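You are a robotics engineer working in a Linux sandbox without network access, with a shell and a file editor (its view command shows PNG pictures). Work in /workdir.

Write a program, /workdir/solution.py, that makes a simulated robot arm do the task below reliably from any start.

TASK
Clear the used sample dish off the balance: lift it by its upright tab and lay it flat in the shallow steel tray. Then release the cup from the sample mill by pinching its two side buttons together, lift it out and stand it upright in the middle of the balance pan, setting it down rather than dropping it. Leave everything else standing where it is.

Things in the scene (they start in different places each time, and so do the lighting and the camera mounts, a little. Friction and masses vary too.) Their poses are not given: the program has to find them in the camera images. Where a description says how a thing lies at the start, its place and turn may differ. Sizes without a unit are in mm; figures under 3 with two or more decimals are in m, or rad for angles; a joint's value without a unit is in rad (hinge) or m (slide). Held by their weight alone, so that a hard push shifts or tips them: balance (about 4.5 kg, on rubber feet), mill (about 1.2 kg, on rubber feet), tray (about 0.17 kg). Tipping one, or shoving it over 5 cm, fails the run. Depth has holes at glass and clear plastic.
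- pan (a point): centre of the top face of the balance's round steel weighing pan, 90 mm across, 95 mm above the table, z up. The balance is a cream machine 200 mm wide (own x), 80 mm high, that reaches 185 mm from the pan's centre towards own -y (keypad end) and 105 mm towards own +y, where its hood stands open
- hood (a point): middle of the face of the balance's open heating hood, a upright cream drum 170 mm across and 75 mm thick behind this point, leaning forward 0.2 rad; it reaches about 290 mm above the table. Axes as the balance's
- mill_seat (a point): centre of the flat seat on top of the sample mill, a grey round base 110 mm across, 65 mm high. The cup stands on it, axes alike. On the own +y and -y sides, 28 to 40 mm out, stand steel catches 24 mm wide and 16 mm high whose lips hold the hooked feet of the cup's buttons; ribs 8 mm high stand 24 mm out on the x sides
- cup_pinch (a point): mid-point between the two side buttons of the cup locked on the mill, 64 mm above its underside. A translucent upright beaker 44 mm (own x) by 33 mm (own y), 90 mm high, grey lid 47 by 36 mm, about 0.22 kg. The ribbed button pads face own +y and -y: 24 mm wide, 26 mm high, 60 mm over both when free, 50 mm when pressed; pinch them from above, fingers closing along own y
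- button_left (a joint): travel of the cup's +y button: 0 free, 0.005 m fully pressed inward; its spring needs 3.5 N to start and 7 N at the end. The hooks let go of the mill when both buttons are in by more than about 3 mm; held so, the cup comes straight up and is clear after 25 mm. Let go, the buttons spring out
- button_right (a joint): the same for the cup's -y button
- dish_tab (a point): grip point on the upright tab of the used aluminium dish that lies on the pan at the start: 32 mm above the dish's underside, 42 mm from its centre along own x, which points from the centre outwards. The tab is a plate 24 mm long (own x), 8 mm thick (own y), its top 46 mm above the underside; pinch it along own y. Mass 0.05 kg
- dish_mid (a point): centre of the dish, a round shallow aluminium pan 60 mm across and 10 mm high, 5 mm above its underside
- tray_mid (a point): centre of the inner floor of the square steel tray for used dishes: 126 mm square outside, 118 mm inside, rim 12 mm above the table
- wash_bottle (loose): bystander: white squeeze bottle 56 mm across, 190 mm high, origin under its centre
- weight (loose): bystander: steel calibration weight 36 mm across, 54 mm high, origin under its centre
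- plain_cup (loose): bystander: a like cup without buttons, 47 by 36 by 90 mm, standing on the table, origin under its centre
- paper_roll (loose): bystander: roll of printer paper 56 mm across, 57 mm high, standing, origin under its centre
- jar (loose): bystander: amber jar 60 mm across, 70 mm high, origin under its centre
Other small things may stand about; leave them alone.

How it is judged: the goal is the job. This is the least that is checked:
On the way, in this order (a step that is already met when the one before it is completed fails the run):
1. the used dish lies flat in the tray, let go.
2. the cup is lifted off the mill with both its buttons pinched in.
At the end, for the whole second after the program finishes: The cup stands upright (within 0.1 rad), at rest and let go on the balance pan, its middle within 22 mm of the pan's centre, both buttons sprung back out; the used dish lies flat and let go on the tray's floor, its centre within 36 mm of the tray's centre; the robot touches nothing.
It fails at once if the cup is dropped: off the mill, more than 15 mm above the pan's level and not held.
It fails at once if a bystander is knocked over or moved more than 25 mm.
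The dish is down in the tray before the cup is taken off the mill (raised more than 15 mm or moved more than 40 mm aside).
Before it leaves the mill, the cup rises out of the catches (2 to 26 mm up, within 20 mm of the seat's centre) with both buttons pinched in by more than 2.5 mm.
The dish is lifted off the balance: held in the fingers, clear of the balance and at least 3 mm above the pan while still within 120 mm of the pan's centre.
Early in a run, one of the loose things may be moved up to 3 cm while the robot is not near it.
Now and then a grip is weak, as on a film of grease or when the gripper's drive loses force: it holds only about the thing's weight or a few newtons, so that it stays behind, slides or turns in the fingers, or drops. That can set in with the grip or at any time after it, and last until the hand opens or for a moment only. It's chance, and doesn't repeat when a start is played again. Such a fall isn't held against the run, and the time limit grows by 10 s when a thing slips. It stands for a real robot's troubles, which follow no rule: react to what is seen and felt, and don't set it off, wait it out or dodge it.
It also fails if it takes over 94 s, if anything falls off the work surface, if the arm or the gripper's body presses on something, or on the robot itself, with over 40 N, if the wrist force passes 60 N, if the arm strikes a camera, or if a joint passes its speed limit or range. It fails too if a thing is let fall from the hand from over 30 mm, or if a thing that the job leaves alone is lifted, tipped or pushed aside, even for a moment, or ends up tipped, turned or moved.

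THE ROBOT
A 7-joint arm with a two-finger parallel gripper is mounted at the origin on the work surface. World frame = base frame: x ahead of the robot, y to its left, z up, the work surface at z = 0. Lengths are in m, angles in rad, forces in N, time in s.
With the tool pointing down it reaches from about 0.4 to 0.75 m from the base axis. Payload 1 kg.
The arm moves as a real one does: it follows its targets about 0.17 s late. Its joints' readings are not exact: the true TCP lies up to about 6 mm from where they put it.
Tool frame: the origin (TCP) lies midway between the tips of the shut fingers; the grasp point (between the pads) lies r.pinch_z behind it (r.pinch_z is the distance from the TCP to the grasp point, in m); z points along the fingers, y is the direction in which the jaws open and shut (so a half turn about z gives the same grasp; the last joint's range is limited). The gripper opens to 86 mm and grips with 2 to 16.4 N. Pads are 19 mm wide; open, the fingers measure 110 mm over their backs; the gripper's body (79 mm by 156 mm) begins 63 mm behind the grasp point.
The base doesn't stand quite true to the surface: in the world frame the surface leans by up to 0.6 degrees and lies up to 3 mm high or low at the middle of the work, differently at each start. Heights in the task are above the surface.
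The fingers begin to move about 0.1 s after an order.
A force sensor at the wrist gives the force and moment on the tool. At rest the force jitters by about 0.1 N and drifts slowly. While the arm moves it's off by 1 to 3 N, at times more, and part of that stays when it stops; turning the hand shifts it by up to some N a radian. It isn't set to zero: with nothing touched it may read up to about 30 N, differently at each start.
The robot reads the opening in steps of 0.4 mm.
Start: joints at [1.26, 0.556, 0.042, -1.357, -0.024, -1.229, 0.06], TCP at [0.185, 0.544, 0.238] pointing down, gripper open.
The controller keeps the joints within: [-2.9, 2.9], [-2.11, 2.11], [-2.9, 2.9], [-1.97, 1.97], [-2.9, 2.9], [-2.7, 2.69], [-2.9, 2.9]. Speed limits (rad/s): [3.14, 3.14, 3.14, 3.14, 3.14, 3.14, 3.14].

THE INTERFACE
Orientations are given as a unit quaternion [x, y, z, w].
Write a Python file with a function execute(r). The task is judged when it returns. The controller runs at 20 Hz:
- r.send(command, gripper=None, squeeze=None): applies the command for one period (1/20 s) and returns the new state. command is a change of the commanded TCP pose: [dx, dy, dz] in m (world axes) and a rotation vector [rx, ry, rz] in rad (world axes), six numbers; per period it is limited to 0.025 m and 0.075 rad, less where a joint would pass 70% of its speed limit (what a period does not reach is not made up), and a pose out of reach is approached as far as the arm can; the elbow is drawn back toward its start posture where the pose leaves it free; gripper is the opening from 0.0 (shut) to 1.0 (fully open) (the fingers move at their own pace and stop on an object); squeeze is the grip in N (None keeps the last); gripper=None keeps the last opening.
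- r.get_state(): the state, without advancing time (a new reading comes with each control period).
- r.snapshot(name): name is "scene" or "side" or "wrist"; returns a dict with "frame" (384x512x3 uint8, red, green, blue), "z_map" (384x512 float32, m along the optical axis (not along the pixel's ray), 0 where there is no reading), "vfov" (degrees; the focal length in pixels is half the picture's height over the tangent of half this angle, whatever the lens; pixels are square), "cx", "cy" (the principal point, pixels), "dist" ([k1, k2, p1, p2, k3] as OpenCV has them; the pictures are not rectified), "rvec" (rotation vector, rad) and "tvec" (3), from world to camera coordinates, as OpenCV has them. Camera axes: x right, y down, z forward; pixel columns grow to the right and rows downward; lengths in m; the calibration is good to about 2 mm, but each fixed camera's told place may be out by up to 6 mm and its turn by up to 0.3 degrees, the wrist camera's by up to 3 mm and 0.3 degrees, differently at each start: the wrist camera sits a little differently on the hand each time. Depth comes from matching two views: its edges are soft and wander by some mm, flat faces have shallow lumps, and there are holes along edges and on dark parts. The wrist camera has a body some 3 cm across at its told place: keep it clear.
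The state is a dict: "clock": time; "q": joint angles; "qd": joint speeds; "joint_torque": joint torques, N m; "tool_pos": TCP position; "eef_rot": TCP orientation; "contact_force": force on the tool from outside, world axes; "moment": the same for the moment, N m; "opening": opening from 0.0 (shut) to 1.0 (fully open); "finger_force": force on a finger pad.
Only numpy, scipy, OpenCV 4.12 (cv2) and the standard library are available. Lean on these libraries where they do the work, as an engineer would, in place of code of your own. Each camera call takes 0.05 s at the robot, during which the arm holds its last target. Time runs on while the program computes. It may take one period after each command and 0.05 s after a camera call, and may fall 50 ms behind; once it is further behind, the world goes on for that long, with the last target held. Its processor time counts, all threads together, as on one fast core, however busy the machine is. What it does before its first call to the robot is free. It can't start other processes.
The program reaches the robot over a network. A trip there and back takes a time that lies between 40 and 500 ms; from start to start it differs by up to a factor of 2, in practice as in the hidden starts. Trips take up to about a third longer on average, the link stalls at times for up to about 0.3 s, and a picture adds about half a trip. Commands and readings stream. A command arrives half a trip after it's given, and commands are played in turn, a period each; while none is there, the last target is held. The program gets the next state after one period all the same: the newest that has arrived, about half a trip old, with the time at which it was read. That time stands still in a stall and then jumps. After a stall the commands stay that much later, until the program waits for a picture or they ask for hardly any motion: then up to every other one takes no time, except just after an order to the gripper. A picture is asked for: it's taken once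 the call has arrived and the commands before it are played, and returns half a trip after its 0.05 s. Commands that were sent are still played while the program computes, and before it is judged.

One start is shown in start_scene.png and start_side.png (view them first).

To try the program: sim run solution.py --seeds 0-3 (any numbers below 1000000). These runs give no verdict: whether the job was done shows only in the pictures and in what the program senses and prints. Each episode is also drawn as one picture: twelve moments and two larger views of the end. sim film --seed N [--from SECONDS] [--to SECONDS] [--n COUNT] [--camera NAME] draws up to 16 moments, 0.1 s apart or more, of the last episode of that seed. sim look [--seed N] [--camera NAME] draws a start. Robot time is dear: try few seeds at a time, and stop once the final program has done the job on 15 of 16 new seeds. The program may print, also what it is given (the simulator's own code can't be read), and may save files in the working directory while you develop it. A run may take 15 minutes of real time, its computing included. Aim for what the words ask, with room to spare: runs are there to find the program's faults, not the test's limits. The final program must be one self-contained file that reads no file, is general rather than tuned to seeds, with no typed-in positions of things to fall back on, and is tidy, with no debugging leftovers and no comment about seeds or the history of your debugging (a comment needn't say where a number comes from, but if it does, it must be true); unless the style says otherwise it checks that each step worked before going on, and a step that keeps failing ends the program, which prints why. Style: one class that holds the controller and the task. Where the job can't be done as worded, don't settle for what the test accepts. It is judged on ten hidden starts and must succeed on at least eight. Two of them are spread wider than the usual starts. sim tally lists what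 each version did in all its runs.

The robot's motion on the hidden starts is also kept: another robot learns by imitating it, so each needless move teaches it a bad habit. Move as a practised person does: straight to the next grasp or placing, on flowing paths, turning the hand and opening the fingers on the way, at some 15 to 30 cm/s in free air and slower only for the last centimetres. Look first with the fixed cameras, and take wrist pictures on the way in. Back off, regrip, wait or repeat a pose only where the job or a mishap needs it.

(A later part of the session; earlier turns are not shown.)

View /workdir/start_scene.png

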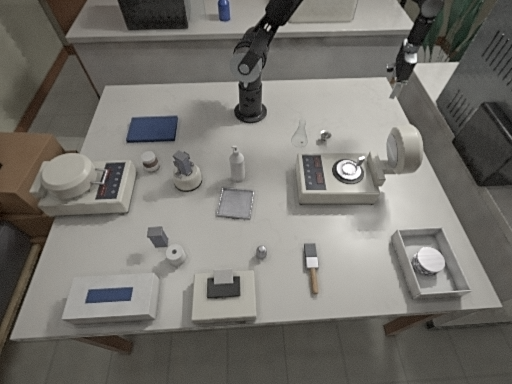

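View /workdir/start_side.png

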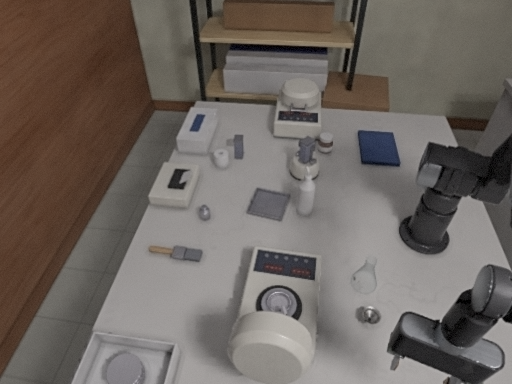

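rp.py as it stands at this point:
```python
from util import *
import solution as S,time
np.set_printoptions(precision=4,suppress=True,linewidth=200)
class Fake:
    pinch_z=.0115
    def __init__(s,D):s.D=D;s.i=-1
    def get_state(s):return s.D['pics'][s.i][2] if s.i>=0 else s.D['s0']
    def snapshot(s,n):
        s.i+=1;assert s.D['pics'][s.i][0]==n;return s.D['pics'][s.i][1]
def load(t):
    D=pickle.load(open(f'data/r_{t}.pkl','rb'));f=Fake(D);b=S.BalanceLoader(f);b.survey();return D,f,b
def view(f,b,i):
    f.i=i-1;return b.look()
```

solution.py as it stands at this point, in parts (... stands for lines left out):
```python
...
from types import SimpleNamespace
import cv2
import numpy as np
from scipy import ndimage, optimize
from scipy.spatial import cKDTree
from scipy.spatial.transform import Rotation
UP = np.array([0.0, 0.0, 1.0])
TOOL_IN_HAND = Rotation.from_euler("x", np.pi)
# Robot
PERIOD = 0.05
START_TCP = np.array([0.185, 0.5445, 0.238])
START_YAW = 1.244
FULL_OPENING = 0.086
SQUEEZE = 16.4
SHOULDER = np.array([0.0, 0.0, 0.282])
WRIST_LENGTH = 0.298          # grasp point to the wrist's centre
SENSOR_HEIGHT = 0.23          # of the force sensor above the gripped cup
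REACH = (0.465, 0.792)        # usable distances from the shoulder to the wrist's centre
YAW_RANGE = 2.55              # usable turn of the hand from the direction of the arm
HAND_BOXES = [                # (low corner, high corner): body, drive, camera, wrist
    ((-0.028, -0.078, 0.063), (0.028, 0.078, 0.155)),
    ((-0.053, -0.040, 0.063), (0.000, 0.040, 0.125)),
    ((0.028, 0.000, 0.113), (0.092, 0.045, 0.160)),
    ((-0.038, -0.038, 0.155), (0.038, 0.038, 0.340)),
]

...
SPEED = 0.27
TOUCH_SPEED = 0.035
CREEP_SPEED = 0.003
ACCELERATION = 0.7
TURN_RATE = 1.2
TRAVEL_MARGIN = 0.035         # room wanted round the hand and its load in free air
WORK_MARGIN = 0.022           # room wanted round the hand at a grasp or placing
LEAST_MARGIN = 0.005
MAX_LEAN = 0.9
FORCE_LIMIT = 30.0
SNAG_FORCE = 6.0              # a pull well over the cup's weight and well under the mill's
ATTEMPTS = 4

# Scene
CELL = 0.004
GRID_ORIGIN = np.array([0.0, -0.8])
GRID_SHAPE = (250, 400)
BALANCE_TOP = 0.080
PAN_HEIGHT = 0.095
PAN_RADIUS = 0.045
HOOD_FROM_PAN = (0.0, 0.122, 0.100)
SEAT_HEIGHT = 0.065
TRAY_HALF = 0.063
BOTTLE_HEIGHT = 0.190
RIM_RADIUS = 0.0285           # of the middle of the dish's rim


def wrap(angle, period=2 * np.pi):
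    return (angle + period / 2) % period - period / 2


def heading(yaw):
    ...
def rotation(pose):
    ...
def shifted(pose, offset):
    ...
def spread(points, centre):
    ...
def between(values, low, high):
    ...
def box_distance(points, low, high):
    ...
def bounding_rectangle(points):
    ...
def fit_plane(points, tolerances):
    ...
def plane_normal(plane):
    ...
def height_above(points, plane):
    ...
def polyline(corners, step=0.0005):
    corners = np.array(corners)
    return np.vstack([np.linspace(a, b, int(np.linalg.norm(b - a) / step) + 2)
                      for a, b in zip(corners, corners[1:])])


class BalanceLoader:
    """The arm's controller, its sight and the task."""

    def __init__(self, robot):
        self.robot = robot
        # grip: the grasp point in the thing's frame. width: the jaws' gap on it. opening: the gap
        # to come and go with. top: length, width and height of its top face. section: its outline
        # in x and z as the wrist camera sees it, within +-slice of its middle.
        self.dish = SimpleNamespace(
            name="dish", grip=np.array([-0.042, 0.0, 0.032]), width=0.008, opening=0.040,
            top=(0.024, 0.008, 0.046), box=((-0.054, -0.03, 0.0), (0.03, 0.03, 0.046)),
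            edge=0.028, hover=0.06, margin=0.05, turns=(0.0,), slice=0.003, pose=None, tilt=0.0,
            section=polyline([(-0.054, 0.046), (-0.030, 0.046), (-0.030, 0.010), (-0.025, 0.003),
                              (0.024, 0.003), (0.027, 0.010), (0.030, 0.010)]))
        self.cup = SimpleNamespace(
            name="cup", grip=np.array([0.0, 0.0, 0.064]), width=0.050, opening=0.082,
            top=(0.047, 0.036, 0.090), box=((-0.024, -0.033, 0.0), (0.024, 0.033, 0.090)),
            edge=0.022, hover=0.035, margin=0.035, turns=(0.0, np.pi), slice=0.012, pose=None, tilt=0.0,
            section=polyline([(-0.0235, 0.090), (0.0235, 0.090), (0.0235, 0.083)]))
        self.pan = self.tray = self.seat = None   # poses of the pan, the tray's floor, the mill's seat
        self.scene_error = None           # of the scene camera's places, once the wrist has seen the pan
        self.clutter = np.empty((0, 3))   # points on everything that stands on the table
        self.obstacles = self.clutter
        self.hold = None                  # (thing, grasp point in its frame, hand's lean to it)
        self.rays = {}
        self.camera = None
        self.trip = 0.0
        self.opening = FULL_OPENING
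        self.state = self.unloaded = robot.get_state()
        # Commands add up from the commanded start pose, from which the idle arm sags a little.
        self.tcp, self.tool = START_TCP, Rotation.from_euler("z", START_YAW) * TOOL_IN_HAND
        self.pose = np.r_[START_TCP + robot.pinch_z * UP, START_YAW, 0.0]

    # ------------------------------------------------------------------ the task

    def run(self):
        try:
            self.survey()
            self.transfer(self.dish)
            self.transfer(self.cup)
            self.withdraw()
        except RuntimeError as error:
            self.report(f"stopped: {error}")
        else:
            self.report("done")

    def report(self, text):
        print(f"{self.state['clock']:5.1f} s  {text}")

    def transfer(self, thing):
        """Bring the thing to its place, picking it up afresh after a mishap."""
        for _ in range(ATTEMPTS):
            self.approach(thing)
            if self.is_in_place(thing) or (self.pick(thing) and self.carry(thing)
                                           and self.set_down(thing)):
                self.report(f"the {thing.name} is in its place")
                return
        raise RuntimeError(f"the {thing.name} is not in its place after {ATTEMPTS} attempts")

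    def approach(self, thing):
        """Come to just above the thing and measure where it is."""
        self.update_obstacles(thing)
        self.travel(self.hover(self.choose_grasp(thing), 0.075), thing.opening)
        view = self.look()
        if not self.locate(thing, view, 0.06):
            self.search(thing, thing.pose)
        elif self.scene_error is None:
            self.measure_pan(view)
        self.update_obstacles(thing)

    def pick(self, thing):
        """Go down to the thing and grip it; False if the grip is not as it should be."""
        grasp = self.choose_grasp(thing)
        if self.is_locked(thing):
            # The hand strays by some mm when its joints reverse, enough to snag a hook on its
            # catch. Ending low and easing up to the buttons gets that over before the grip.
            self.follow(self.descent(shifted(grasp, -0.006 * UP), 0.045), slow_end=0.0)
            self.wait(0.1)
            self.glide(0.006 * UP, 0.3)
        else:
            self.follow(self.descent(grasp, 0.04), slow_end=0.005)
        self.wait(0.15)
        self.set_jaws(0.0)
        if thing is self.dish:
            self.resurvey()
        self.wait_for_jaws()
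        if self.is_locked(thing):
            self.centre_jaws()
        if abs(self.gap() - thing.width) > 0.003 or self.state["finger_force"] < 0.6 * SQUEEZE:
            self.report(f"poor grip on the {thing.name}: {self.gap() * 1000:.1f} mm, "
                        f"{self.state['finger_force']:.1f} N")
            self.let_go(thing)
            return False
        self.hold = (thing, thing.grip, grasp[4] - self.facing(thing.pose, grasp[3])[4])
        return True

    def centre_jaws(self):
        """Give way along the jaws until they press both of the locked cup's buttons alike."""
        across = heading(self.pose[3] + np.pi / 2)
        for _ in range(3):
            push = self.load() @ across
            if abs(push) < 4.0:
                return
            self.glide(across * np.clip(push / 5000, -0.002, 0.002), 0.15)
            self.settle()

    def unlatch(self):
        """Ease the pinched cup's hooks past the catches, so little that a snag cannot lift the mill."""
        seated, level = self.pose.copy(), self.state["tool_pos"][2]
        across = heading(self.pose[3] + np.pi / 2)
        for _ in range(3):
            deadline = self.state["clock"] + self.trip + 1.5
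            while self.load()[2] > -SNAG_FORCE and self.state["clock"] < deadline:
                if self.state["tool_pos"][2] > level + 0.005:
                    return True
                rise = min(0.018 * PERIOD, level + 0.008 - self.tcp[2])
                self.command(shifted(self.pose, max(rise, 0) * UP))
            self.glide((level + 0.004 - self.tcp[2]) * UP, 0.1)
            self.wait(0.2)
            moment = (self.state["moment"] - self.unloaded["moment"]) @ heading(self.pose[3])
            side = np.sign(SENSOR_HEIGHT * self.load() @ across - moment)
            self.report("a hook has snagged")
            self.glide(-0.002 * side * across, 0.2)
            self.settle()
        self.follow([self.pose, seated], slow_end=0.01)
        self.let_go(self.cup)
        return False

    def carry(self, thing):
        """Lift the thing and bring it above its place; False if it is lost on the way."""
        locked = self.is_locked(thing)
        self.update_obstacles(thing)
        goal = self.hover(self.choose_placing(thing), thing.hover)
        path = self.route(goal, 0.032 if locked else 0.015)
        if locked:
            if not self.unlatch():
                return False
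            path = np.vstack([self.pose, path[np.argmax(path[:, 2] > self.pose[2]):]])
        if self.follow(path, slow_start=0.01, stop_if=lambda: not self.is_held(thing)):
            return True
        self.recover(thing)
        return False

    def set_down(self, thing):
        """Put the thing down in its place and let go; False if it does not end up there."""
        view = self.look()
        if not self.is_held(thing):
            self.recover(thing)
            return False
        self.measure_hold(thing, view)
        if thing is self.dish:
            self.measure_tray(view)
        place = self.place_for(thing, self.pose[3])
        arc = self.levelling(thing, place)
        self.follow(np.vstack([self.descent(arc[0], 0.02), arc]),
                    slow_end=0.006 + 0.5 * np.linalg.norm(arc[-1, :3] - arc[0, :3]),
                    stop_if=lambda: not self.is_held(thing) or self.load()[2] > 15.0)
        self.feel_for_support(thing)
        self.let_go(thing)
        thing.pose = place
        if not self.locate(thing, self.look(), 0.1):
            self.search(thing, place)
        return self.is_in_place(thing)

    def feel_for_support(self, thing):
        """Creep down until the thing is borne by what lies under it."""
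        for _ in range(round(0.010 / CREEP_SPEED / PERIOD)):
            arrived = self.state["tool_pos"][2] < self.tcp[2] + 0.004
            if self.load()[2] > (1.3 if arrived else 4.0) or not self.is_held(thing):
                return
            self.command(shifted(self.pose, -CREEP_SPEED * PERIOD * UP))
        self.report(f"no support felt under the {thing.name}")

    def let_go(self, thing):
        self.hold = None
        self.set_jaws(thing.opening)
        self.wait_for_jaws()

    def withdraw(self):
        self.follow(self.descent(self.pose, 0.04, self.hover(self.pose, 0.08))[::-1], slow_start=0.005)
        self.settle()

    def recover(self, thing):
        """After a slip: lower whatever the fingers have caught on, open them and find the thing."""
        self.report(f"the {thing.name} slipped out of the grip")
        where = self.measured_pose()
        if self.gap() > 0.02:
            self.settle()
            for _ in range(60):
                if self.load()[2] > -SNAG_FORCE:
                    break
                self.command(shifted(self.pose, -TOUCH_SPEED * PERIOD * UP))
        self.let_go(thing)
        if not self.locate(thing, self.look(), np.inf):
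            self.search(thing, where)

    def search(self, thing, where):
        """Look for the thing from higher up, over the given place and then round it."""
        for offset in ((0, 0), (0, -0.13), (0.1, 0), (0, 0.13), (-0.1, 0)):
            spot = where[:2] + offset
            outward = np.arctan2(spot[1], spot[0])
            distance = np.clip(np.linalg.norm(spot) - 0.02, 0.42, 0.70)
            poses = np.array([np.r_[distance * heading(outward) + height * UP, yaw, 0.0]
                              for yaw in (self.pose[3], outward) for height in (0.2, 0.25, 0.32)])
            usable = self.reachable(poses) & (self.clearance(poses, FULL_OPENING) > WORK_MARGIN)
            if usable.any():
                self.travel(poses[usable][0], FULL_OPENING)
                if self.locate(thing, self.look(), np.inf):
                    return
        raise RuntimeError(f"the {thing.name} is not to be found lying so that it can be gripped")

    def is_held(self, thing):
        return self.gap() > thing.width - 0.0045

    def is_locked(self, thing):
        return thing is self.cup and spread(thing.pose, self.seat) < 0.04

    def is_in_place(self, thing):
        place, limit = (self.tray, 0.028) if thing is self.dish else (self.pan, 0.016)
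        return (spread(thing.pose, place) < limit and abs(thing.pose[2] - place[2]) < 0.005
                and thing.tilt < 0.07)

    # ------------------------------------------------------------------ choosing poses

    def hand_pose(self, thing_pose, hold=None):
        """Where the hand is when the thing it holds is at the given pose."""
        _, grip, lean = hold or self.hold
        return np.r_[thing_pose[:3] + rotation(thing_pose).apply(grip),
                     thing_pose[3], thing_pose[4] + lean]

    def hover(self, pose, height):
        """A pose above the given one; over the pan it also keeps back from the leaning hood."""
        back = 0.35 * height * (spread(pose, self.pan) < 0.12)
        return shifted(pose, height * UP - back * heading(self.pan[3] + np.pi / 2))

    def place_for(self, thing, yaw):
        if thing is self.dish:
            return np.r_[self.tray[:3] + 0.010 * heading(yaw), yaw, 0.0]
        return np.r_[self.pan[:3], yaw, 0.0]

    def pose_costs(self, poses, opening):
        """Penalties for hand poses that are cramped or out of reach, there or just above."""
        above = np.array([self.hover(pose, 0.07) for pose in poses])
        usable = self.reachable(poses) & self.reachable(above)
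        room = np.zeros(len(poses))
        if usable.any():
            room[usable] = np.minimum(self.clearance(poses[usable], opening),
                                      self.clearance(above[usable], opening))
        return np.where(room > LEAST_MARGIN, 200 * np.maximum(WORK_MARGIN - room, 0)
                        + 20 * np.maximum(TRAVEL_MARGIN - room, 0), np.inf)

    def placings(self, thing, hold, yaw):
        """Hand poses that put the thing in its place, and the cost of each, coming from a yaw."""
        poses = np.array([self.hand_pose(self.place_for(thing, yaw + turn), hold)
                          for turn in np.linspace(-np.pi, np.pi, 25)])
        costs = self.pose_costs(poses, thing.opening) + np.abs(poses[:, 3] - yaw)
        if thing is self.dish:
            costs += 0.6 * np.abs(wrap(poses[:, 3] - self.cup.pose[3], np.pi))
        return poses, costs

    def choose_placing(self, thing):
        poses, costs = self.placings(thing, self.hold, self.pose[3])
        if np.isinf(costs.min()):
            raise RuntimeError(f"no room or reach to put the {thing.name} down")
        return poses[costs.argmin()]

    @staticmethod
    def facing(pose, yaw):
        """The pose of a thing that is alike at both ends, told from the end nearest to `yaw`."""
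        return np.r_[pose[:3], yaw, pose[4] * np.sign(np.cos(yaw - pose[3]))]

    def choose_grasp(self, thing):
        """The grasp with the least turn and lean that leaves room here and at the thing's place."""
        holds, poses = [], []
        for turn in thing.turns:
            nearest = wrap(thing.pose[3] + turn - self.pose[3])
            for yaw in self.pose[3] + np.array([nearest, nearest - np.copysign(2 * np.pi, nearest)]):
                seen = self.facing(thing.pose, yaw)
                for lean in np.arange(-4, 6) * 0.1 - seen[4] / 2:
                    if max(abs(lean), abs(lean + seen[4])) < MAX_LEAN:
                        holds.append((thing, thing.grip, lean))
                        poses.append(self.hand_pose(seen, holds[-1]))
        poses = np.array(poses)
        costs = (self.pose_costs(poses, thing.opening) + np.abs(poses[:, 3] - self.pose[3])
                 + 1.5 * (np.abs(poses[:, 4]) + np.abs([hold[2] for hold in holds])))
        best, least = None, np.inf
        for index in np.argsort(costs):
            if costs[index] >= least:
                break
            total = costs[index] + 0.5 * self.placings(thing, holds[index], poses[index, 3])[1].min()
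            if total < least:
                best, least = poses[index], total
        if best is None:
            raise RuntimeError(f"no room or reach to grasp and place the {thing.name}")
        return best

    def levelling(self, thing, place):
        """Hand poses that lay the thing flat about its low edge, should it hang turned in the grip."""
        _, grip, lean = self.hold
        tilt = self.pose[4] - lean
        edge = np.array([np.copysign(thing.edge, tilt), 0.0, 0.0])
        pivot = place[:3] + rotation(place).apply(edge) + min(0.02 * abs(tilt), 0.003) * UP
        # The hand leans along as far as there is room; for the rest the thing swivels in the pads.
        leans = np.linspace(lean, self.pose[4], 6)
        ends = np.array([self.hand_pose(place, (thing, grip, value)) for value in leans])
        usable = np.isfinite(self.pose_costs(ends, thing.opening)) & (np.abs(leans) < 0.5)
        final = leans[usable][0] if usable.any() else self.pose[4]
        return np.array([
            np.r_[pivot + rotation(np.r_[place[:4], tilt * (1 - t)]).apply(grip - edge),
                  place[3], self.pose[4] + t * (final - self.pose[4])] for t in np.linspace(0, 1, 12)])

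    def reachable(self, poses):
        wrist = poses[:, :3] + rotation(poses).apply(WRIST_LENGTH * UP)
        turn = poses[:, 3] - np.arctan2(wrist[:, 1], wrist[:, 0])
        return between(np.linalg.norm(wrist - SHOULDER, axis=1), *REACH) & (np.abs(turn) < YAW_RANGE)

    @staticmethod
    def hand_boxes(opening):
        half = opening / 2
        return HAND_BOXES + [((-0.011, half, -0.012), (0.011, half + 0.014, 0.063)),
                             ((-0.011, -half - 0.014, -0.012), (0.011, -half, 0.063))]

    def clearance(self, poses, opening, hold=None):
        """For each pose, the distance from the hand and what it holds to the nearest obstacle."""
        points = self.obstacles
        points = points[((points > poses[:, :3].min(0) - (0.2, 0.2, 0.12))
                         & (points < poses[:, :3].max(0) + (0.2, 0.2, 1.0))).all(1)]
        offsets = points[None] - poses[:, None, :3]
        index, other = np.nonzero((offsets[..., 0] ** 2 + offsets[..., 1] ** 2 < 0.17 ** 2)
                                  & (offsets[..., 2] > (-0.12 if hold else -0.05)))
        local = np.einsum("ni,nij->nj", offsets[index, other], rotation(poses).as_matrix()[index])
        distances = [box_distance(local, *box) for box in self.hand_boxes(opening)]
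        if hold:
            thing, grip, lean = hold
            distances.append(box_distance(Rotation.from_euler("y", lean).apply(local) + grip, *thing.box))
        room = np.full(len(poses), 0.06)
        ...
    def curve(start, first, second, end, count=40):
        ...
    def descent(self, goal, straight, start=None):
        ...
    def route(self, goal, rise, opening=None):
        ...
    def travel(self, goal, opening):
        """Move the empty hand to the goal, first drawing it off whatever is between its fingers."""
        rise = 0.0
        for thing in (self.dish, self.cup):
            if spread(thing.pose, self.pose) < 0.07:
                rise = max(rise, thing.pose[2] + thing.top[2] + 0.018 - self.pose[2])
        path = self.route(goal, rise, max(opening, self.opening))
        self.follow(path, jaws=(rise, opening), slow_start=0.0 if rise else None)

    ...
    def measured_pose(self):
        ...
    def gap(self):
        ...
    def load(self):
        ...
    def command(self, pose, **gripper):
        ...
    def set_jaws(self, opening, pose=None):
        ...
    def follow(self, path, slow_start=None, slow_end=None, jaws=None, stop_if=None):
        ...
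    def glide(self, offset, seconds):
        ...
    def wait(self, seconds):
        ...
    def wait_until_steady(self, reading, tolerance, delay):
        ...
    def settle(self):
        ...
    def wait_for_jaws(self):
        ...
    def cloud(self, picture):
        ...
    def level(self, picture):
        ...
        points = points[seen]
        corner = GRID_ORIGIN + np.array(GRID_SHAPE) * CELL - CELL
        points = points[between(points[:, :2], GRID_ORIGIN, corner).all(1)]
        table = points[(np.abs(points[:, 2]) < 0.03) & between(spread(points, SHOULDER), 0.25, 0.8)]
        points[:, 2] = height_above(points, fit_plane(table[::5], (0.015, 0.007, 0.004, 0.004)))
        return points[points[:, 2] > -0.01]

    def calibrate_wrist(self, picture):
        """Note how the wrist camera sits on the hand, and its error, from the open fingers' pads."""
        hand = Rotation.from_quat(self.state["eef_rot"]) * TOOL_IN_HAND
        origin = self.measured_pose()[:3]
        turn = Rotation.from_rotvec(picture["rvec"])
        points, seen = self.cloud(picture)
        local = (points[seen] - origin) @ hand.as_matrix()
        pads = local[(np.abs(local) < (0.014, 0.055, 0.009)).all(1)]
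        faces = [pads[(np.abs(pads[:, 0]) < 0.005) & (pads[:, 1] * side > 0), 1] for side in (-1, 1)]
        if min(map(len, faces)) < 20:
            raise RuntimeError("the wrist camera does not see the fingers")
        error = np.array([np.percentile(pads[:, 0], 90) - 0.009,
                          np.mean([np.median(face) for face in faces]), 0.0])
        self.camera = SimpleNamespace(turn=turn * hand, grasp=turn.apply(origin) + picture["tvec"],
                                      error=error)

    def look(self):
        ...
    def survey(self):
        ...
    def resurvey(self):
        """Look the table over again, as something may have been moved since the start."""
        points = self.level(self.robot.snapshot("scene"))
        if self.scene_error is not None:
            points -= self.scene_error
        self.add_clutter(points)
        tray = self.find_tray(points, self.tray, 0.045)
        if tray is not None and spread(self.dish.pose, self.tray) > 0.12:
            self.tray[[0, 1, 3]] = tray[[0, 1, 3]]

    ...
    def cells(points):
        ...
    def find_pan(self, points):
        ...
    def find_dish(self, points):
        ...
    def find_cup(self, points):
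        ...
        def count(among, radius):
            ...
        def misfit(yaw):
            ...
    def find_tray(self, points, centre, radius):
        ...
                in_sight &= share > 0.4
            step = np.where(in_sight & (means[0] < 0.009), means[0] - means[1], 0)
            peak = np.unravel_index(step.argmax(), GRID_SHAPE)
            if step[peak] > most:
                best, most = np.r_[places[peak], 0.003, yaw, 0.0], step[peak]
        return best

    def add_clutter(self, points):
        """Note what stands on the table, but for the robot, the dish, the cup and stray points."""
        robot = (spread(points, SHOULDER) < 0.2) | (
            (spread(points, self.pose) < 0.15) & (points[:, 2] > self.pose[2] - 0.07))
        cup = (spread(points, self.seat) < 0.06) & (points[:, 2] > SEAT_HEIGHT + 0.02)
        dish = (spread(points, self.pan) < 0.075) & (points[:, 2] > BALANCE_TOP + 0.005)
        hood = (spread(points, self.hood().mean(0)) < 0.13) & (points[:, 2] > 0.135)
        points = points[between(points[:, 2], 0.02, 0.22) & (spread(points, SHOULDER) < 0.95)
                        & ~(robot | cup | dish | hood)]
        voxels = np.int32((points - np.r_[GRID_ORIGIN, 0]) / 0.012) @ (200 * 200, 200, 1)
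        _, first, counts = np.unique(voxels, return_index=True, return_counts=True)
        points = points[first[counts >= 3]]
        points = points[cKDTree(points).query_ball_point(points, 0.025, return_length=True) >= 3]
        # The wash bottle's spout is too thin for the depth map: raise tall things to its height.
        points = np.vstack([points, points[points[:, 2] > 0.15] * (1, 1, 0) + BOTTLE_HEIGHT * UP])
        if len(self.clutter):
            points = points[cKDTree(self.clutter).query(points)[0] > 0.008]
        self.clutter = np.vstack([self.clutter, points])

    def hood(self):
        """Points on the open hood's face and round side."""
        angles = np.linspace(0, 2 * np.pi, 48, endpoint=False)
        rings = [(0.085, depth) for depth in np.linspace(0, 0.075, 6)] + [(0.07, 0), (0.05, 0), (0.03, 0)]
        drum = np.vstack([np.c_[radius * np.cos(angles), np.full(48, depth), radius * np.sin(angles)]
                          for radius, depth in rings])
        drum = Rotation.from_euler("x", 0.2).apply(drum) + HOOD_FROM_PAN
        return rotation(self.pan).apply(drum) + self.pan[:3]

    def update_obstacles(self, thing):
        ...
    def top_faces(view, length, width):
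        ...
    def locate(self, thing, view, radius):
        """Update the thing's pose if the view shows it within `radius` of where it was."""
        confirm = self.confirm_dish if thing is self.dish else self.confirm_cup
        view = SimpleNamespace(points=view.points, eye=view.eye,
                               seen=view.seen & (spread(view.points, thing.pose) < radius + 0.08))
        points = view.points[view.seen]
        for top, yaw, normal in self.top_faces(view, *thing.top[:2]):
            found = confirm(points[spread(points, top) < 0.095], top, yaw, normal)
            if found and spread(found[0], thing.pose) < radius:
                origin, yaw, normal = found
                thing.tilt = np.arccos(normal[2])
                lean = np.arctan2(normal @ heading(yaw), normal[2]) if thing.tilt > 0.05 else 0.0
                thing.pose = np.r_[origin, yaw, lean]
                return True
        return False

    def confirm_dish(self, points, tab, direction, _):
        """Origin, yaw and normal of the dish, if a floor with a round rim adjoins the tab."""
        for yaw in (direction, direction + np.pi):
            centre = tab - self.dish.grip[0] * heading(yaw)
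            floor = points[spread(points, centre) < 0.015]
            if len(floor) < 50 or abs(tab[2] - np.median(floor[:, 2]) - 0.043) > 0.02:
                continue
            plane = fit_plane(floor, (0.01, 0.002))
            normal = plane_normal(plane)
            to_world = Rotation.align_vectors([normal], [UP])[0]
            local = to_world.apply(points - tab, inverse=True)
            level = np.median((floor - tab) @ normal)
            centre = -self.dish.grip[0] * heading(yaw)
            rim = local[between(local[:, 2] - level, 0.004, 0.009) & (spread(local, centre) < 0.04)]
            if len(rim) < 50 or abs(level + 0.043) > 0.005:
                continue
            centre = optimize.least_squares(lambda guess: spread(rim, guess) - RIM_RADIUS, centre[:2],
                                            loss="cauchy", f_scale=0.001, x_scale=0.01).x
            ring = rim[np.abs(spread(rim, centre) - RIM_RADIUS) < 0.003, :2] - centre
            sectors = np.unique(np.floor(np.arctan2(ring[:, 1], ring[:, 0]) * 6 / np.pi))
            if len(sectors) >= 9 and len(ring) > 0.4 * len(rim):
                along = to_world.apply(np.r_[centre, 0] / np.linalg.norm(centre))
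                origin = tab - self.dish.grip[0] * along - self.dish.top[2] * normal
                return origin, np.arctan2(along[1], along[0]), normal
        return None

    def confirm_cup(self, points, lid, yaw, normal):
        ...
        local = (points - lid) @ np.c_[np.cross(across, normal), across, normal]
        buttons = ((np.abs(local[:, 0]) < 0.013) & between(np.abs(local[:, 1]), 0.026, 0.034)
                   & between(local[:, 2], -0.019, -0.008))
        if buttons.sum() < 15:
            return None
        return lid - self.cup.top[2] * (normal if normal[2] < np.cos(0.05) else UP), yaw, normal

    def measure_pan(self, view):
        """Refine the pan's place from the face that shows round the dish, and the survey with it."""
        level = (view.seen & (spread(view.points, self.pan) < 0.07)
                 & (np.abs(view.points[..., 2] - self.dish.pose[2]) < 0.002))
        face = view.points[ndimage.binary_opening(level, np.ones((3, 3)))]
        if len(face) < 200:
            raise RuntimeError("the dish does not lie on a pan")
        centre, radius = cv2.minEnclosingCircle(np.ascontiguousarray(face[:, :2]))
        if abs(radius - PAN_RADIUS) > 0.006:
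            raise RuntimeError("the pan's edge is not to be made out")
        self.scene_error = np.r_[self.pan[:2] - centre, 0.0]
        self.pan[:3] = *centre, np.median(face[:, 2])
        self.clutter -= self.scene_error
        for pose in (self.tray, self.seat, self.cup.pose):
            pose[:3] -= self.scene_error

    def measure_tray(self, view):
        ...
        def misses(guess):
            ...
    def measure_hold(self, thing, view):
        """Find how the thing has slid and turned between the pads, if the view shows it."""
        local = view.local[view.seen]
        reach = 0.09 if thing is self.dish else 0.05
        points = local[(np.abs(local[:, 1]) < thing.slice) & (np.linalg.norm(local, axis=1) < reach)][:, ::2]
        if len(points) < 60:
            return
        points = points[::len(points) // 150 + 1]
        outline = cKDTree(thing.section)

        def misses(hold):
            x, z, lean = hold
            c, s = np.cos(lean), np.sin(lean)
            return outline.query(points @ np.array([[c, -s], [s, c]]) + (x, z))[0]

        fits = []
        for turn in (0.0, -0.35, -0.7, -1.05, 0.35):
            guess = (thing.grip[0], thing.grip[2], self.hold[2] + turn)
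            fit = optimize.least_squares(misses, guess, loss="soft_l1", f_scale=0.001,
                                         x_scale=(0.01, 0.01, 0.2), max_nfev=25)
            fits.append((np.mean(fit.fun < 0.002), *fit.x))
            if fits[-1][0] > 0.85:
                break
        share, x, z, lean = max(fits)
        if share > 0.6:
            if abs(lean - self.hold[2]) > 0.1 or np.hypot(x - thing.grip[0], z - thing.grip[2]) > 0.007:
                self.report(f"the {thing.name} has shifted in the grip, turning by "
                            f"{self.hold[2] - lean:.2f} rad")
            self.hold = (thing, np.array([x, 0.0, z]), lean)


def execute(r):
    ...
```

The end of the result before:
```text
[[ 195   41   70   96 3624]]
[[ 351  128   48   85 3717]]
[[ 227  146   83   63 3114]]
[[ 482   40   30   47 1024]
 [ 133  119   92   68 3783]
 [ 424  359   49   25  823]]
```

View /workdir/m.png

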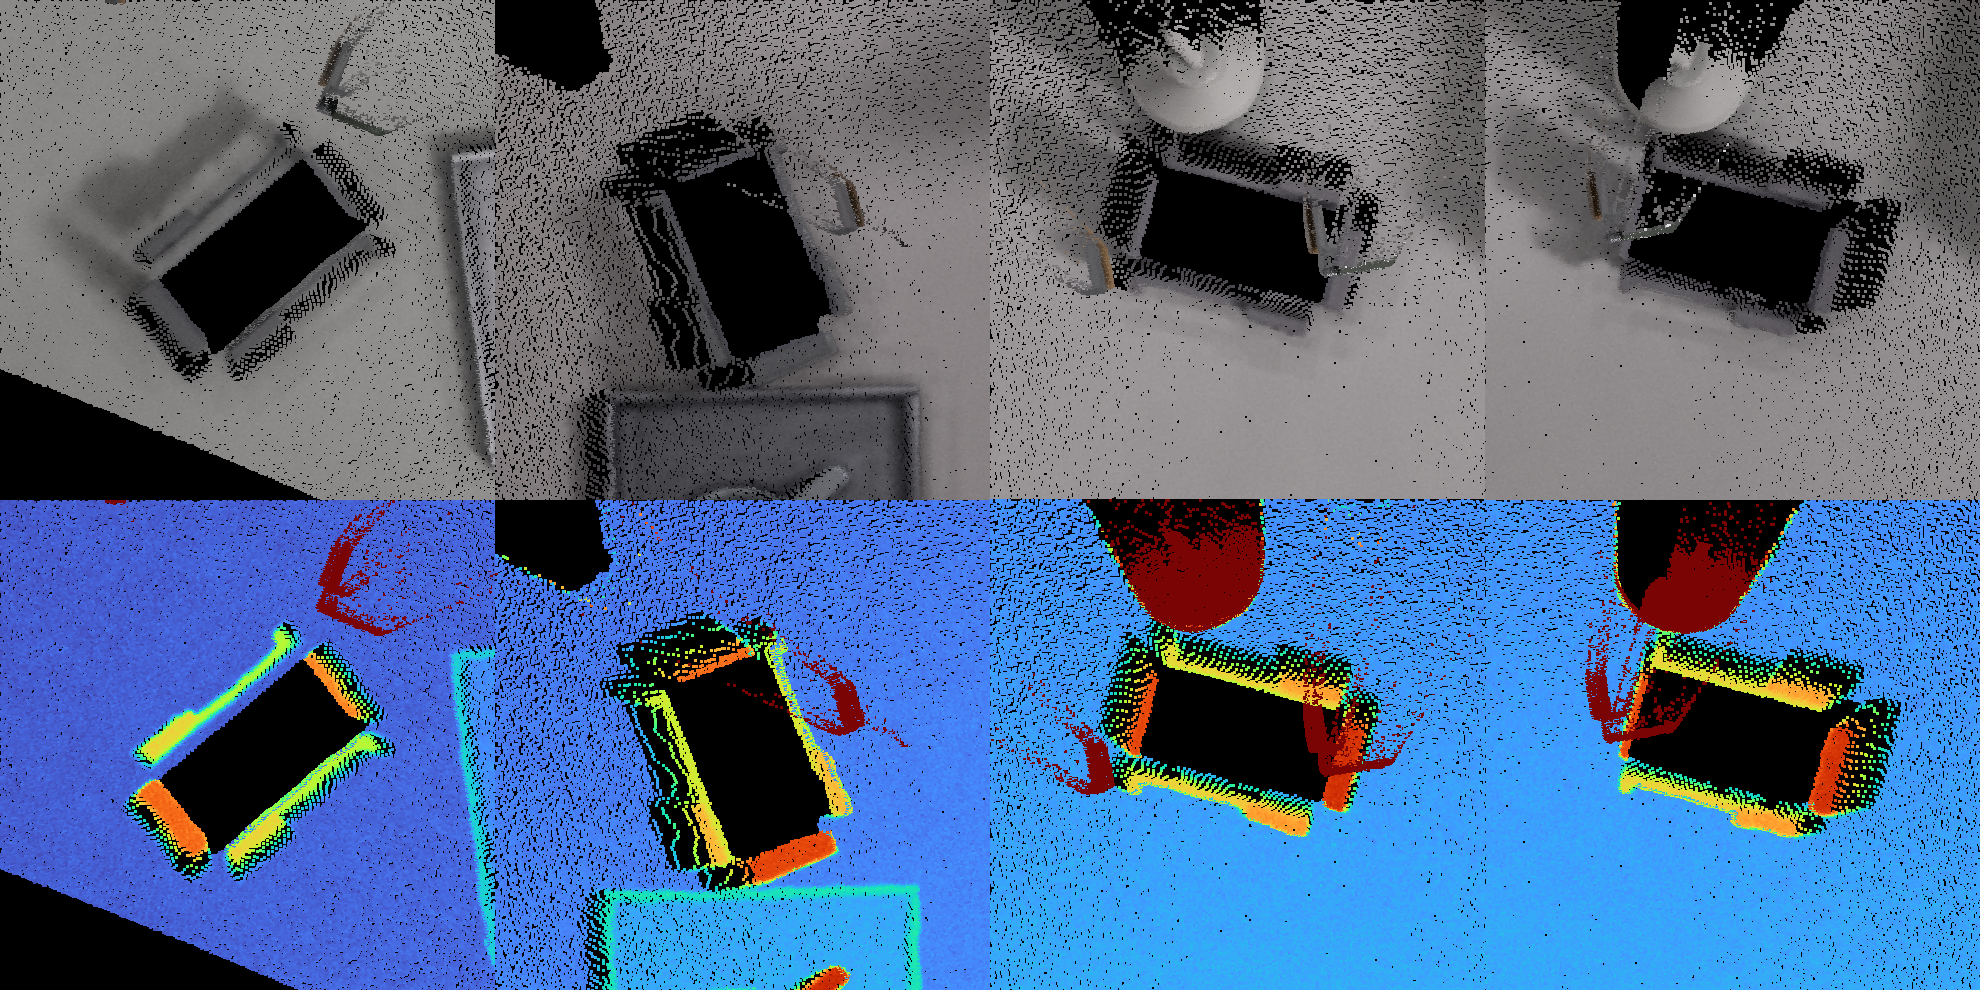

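```bash
cd /workdir; cat > ed.py <<'E'
s=open('solution.py').read()
def cut(a,b,new):
    global s
    i=s.index(a);j=s.index(b,i);s=s[:i]+new+s[j:]
def rep(a,b):
    global s
    assert s.count(a)==1,(a,s.count(a));s=s.replace(a,b)
def save(): open('solution.py','w').write(s)
E
python3 - <<'E'
from ed import *
rep("""        grasp = self.choose_grasp(thing)
        if self.is_locked(thing):
""","""        grasp = self.choose_grasp(thing)
        if spread(grasp, self.pose) > 0.065 or np.abs(grasp - self.pose)[3:].max() > 0.5:
            self.travel(self.hover(grasp, 0.075), thing.opening)
            self.settle()
            self.unloaded = self.state
        if self.is_locked(thing):
""")
rep("""        self.travel(self.hover(self.choose_grasp(thing), 0.075), thing.opening)
        view = self.look()
""","""        if thing.tilt > 1.0:
            return    # a thing on its side has just been measured from above
        self.travel(self.hover(self.choose_grasp(thing), 0.075), thing.opening)
        view = self.look()
""")
rep("""            self.measure_pan(view)
        self.update_obstacles(thing)
""","""            self.measure_pan(view)
            self.update_obstacles(thing)
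""")
rep("        if thing is self.dish:\n            self.resurvey()","        if thing is self.dish and spread(thing.pose, self.pan) < PAN_RADIUS:\n            self.resurvey()")
cut("    def search(self","    def is_held",'''    def search(self, thing, where):
        """Look down where the scene camera shows something new, then at and round the given place."""
        around = [where[:2] + offset for offset in ((0, 0), (0.12, 0), (0, -0.15), (0, 0.15), (-0.12, 0))]
        for spot in self.new_things(thing)[:2] + around:
            poses = np.array([np.r_[np.r_[spot, height] - back * heading(yaw), yaw, 0.0]
                              for height in (0.16, 0.2, 0.25, 0.32) for back in (0.03, -0.03, 0.09)
                              for yaw in (self.pose[3], np.arctan2(spot[1], spot[0]))])
            usable = self.reachable(poses) & (self.clearance(poses, FULL_OPENING) > TRAVEL_MARGIN)
            if usable.any():
                self.travel(poses[usable][0], FULL_OPENING)
                if self.locate(thing, self.look(), np.inf):
                    return
        raise RuntimeError(f"the {thing.name} is not to be found lying so that it can be gripped")

''')
rep("return thing is self.cup and spread(thing.pose, self.seat) < 0.04","return thing is self.cup and spread(thing.pose, self.seat) < 0.04 and thing.tilt < 1.0")
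cut("                for lean in np.arange(-4, 6)","        poses = np.array(poses)","""                for lean in np.arange(-9, 10) * 0.1:
                    if abs(lean - seen[4]) < (0.55 if thing.tilt < 1.0 else 1.4):
                        holds.append((thing, thing.grip, lean - seen[4]))
                        poses.append(self.hand_pose(seen, holds[-1]))
""")
rep("MAX_LEAN = 0.9\n","")
rep("""        costs = (self.pose_costs(poses, thing.opening) + np.abs(poses[:, 3] - self.pose[3])
                 + 1.5 * (np.abs(poses[:, 4]) + np.abs([hold[2] for hold in holds])))
""","""        leans = np.maximum(np.abs(poses[:, 4]), np.abs([hold[2] for hold in holds]))
        costs = self.pose_costs(poses, thing.opening) + np.abs(poses - self.pose)[:, 3:].sum(1) + 2 * leans
""")
rep("(np.abs(leans) < 0.5)","(np.abs(leans) < abs(self.pose[4]) + 0.5)")
cut("    def reachable(self","    @staticmethod\n    def hand_boxes",'''    @staticmethod
    def reachable(poses):
        """Which poses the arm can take, elbow up, with its wrist joints inside their ranges."""
        hands = rotation(poses)
        wrist = poses[:, :3] + hands.apply(WRIST_LENGTH * UP) - SHOULDER
        distance = np.linalg.norm(wrist, axis=1)
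        azimuth = np.arctan2(wrist[:, 1], wrist[:, 0])
        bend = np.arccos(np.clip((distance ** 2 + FOREARM ** 2 - UPPER_ARM ** 2) / (2 * distance * FOREARM), -1, 1))
        forearm = Rotation.from_euler("ZY", np.c_[azimuth, np.arccos(wrist[:, 2] / distance) + bend])
        roll, pitch, spin = (forearm.inv() * hands * Rotation.from_euler("y", np.pi)).as_euler("ZYZ").T
        spin = azimuth - poses[:, 3] + wrap(spin - azimuth + poses[:, 3])
        return (between(distance, *REACH) & (np.abs(roll) < 2.0) & between(pitch, 0.35, 2.4)
                & (np.abs(spin) < 2.55))

''')
rep("YAW_RANGE = 2.55              # usable turn of the hand from the direction of the arm\n","")
rep("WRIST_LENGTH =","UPPER_ARM, FOREARM = 0.453, 0.352\nWRIST_LENGTH =")
rep("            if spread(thing.pose, self.pose) < 0.07:\n                rise = max(rise, thing.pose[2] + thing.top[2] + 0.018 - self.pose[2])",
"            grip = thing.pose[:3] + rotation(thing.pose).apply(thing.grip)\n            if spread(grip, self.pose) < 0.05:\n                rise = max(rise, grip[2] + thing.top[2] - thing.grip[2] + 0.018 - self.pose[2])")
cut("    def add_clutter","    def hood(self",'''    def standing(self, points, least):
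        """A thinned cloud of what stands on the table, but for the robot, the hood and stray points.

        The mill's seat and the pan are left bare. `least` is the number of points to believe a voxel.
        """
        robot = (spread(points, SHOULDER) < 0.2) | (
            (spread(points, self.pose) < 0.15) & (points[:, 2] > self.pose[2] - 0.07))
        cup = (spread(points, self.seat) < 0.06) & (points[:, 2] > SEAT_HEIGHT + 0.02)
        dish = (spread(points, self.pan) < 0.075) & (points[:, 2] > BALANCE_TOP + 0.005)
        hood = (spread(points, self.hood().mean(0)) < 0.13) & (points[:, 2] > 0.135)
        points = points[between(points[:, 2], 0.02, 0.22) & (spread(points, SHOULDER) < 0.95)
                        & ~(robot | cup | dish | hood)]
        voxels = np.int32((points - np.r_[GRID_ORIGIN, 0]) / 0.012) @ (200 * 200, 200, 1)
        _, first, counts = np.unique(voxels, return_index=True, return_counts=True)
        points = points[first[counts >= least]]
        return points[cKDTree(points).query_ball_point(points, 0.025, return_length=True) >= 3]

    def add_clutter(self, points):
        points = self.standing(points, 3)
        # The wash bottle's spout is too thin for the depth map: raise tall things to its height.
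        points = np.vstack([points, points[points[:, 2] > 0.15] * (1, 1, 0) + BOTTLE_HEIGHT * UP])
        if len(self.clutter):
            points = points[cKDTree(self.clutter).query(points)[0] > 0.008]
        self.clutter = np.vstack([self.clutter, points])

    def new_things(self, thing):
        """Places where the scene camera shows something that was not there before, largest first."""
        self.update_obstacles(thing)
        points = self.standing(self.scene_points(), 2)
        points = points[(cKDTree(self.obstacles).query(points)[0] > 0.02) & (points[:, 2] < 0.14)
                        & between(spread(points, SHOULDER), 0.3, 0.85)]
        places = []
        while len(points) >= 3:
            near = max((spread(points, point) < 0.06 for point in points), key=np.sum)
            if near.sum() < 3:
                break
            places.append(points[near, :2].mean(0))
            points = points[~near]
        return places

''')
rep("""        points = self.level(self.robot.snapshot("scene"))
        if self.scene_error is not None:
            points -= self.scene_error
""","        points = self.scene_points()\n")
rep("        if tray is not None and spread(self.dish.pose, self.tray) > 0.12:\n","        if tray is not None:\n")
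rep("    def calibrate_wrist(",'''    def scene_points(self):
        points = self.level(self.robot.snapshot("scene"))
        return points if self.scene_error is None else points - self.scene_error

    def calibrate_wrist(''')
cut("        confirm = self.confirm_dish","    def confirm_dish",'''        view = SimpleNamespace(points=view.points, eye=view.eye,
                               seen=view.seen & (spread(view.points, thing.pose) < radius + 0.08))
        points = view.points[view.seen]
        signs = ([(thing.top[:2], self.confirm_dish)] if thing is self.dish else
                 [(thing.top[:2], self.confirm_cup), (LID_SIDE, self.confirm_lying_cup)])
        for size, confirm in signs:
            for top, yaw, normal in self.top_faces(view, *size):
                found = confirm(points[spread(points, top) < 0.095], top, yaw, normal)
                if found and spread(found[0], thing.pose) < radius:
                    origin, yaw, normal = found
                    thing.tilt = np.arccos(normal[2])
                    lean = np.arctan2(normal @ heading(yaw), normal[2]) if thing.tilt > 0.05 else 0.0
                    thing.pose = np.r_[origin, yaw, lean]
                    return True
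        return False

''')
rep("    def measure_pan(",'''    def confirm_lying_cup(self, points, lid, direction, _):
        """Origin, yaw and axis of a cup on its side, from the side of its lid, buttons and base."""
        length = self.cup.top[2] - LID_SIDE[1] / 2
        for yaw in (direction + np.pi / 2, direction - np.pi / 2):
            along, across, height = Rotation.from_euler("z", -yaw).apply(points - lid).T
            level = between(along, -0.035, -0.009) & between(height, -0.018, -0.007)
            buttons = [np.sum(level & between(side * across, 0.02, 0.033)) for side in (-1, 1)]
            base = points[(np.abs(along + length) < 0.008) & (np.abs(across) < 0.024) & (np.abs(height) < 0.01)]
            if min(*buttons, len(base)) >= 15:
                base = base[base[:, 2] > np.percentile(base[:, 2], 90) - 0.003]
                axis = lid - np.r_[bounding_rectangle(base)[0], np.median(base[:, 2]) + 0.002]
                axis /= np.linalg.norm(axis)
                return lid - length * axis - self.cup.top[0] / 2 * UP, np.arctan2(axis[1], axis[0]), axis
        return None

    def measure_pan(''')
rep("RIM_RADIUS =","LID_SIDE = (0.036, 0.008)     # the face of the lid that is uppermost when the cup lies\nRIM_RADIUS =")
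rep("        if len(points) < 60:\n            return\n","        if len(points) < 60 or self.hold[2] > 0.6:\n            return\n")
save()
E
cat > t8.py <<'E'
from rp import *
for t in ['027768','068884','157903','067137','029954','077730']:
    D,f,b=load(t);P=D['pics'];th=b.cup if len(P)>14 else b.dish
    v=view(f,b,3);b.locate(b.dish,v,.06);b.measure_pan(v);f.i=3;b.resurvey()
    if th is b.cup: v=view(f,b,6);b.locate(b.dish,v,9)
    f.i=len(P)-3;b.state=P[-2][2];b.pose=b.measured_pose();print(t,b.new_things(th))
    for i in range(8 if th is b.cup else 5,len(P)-2):
        v=view(f,b,i)
        if b.locate(th,v,9):
            print('   ',i,th.pose,end=' ')
            b.pose=b.measured_pose();b.update_obstacles(th);t0=time.process_time()
            try:print(b.choose_grasp(th),time.process_time()-t0)
            except RuntimeError as e:print(e)
L=D['log'];Q=R.from_quat([l[3]['eef_rot'] for l in L]);e=(Q*S.TOOL_IN_HAND).as_euler('ZYX');p=np.array([l[3]['tool_pos'] for l in L])
print(b.reachable(np.c_[p-Q.apply([0,0,.0115]),e[:,:2]]).mean())
E
python3 t8.py
```

```text
027768 [array([ 0.5652, -0.2946]), array([ 0.3122, -0.6044]), array([ 0.3504, -0.3013]), array([0.3577, 0.2405]), array([ 0.4017, -0.0931])]
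    8 [ 0.5249 -0.2557  0.02   -0.8763  1.5623] [ 0.5659 -0.3048  0.0206 -0.8763  0.2   ] 0.03379082000000011
    9 [ 0.5393 -0.0999 -0.0111  0.0669  1.5961] no room or reach to grasp and place the cup
    10 [ 0.524  -0.2568  0.0201 -0.859   1.5584] [ 0.5658 -0.3052  0.0209 -0.859   0.2   ] 0.0621194789999997
    11 [ 0.5242 -0.2554  0.0197 -0.8671  1.5562] [ 0.5656 -0.3042  0.0206 -0.8671  0.2   ] 0.03353983900000035
068884 [array([0.7141, 0.1041]), array([0.6842, 0.1466])]
    11 [0.7094 0.0641 0.0279 1.583  1.5644] [0.7087 0.1281 0.0283 1.583  0.2   ] 0.22535459799999913
    12 [0.7085 0.065  0.0279 1.5614 1.5567] [0.7091 0.129  0.0288 1.5614 0.2   ] 0.2572346089999993
157903 [array([ 0.5572, -0.2984]), array([ 0.3318, -0.5808]), array([0.4633, 0.3609]), array([0.5505, 0.081 ])]
    8 [ 0.4834 -0.3288  0.0226  0.3735  1.5445] [ 0.543  -0.3054  0.0243  0.3735  0.3   ] 0.09448469999999887
    9 [ 0.4831 -0.3295  0.0228  0.3601  1.5499] [ 0.543  -0.3069  0.0242  0.3601  0.3   ] 0.09454146000000208
    11 [ 0.5911 -0.3427 -0.0124  0.4369  1.5282] no room or reach to grasp and place the cup
    12 [ 0.4836 -0.3301  0.0234  0.3792  1.5471] [ 0.543  -0.3065  0.0249  0.3792  0.3   ] 0.0926554700000004
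067137 [array([ 0.4919, -0.0308]), array([ 0.3108, -0.6509]), array([0.4602, 0.1145]), array([ 0.7217, -0.3059])]
    8 [ 0.465  -0.0859  0.0264  1.3272  1.5558] [ 0.4804 -0.0238  0.0274 -1.8144 -0.3   ] 0.11237504999999715
    9 [ 0.5302 -0.0942 -0.0166  0.1676  1.5046] no room or reach to grasp and place the cup
    10 [ 0.5042 -0.0056  0.0266 -2.0408  1.605 ] no room or reach to grasp and place the cup
    11 [ 0.6188 -0.1211 -0.0047  0.1106  1.5548] no room or reach to grasp and place the cup
    12 [ 0.4657 -0.0858  0.0264  1.333   1.5517] [ 0.4807 -0.0236  0.0276 -1.8086 -0.3   ] 0.11214407000000293
    13 [ 0.4653 -0.0876  0.0267  1.3305  1.5582] [ 0.4805 -0.0255  0.0275 -1.8111 -0.3   ] 0.11140643000000239
029954 [array([ 0.5859, -0.0566]), array([ 0.3011, -0.6165]), array([0.4731, 0.0723])]
077730 [array([ 0.5135, -0.0173])]
1.0
```

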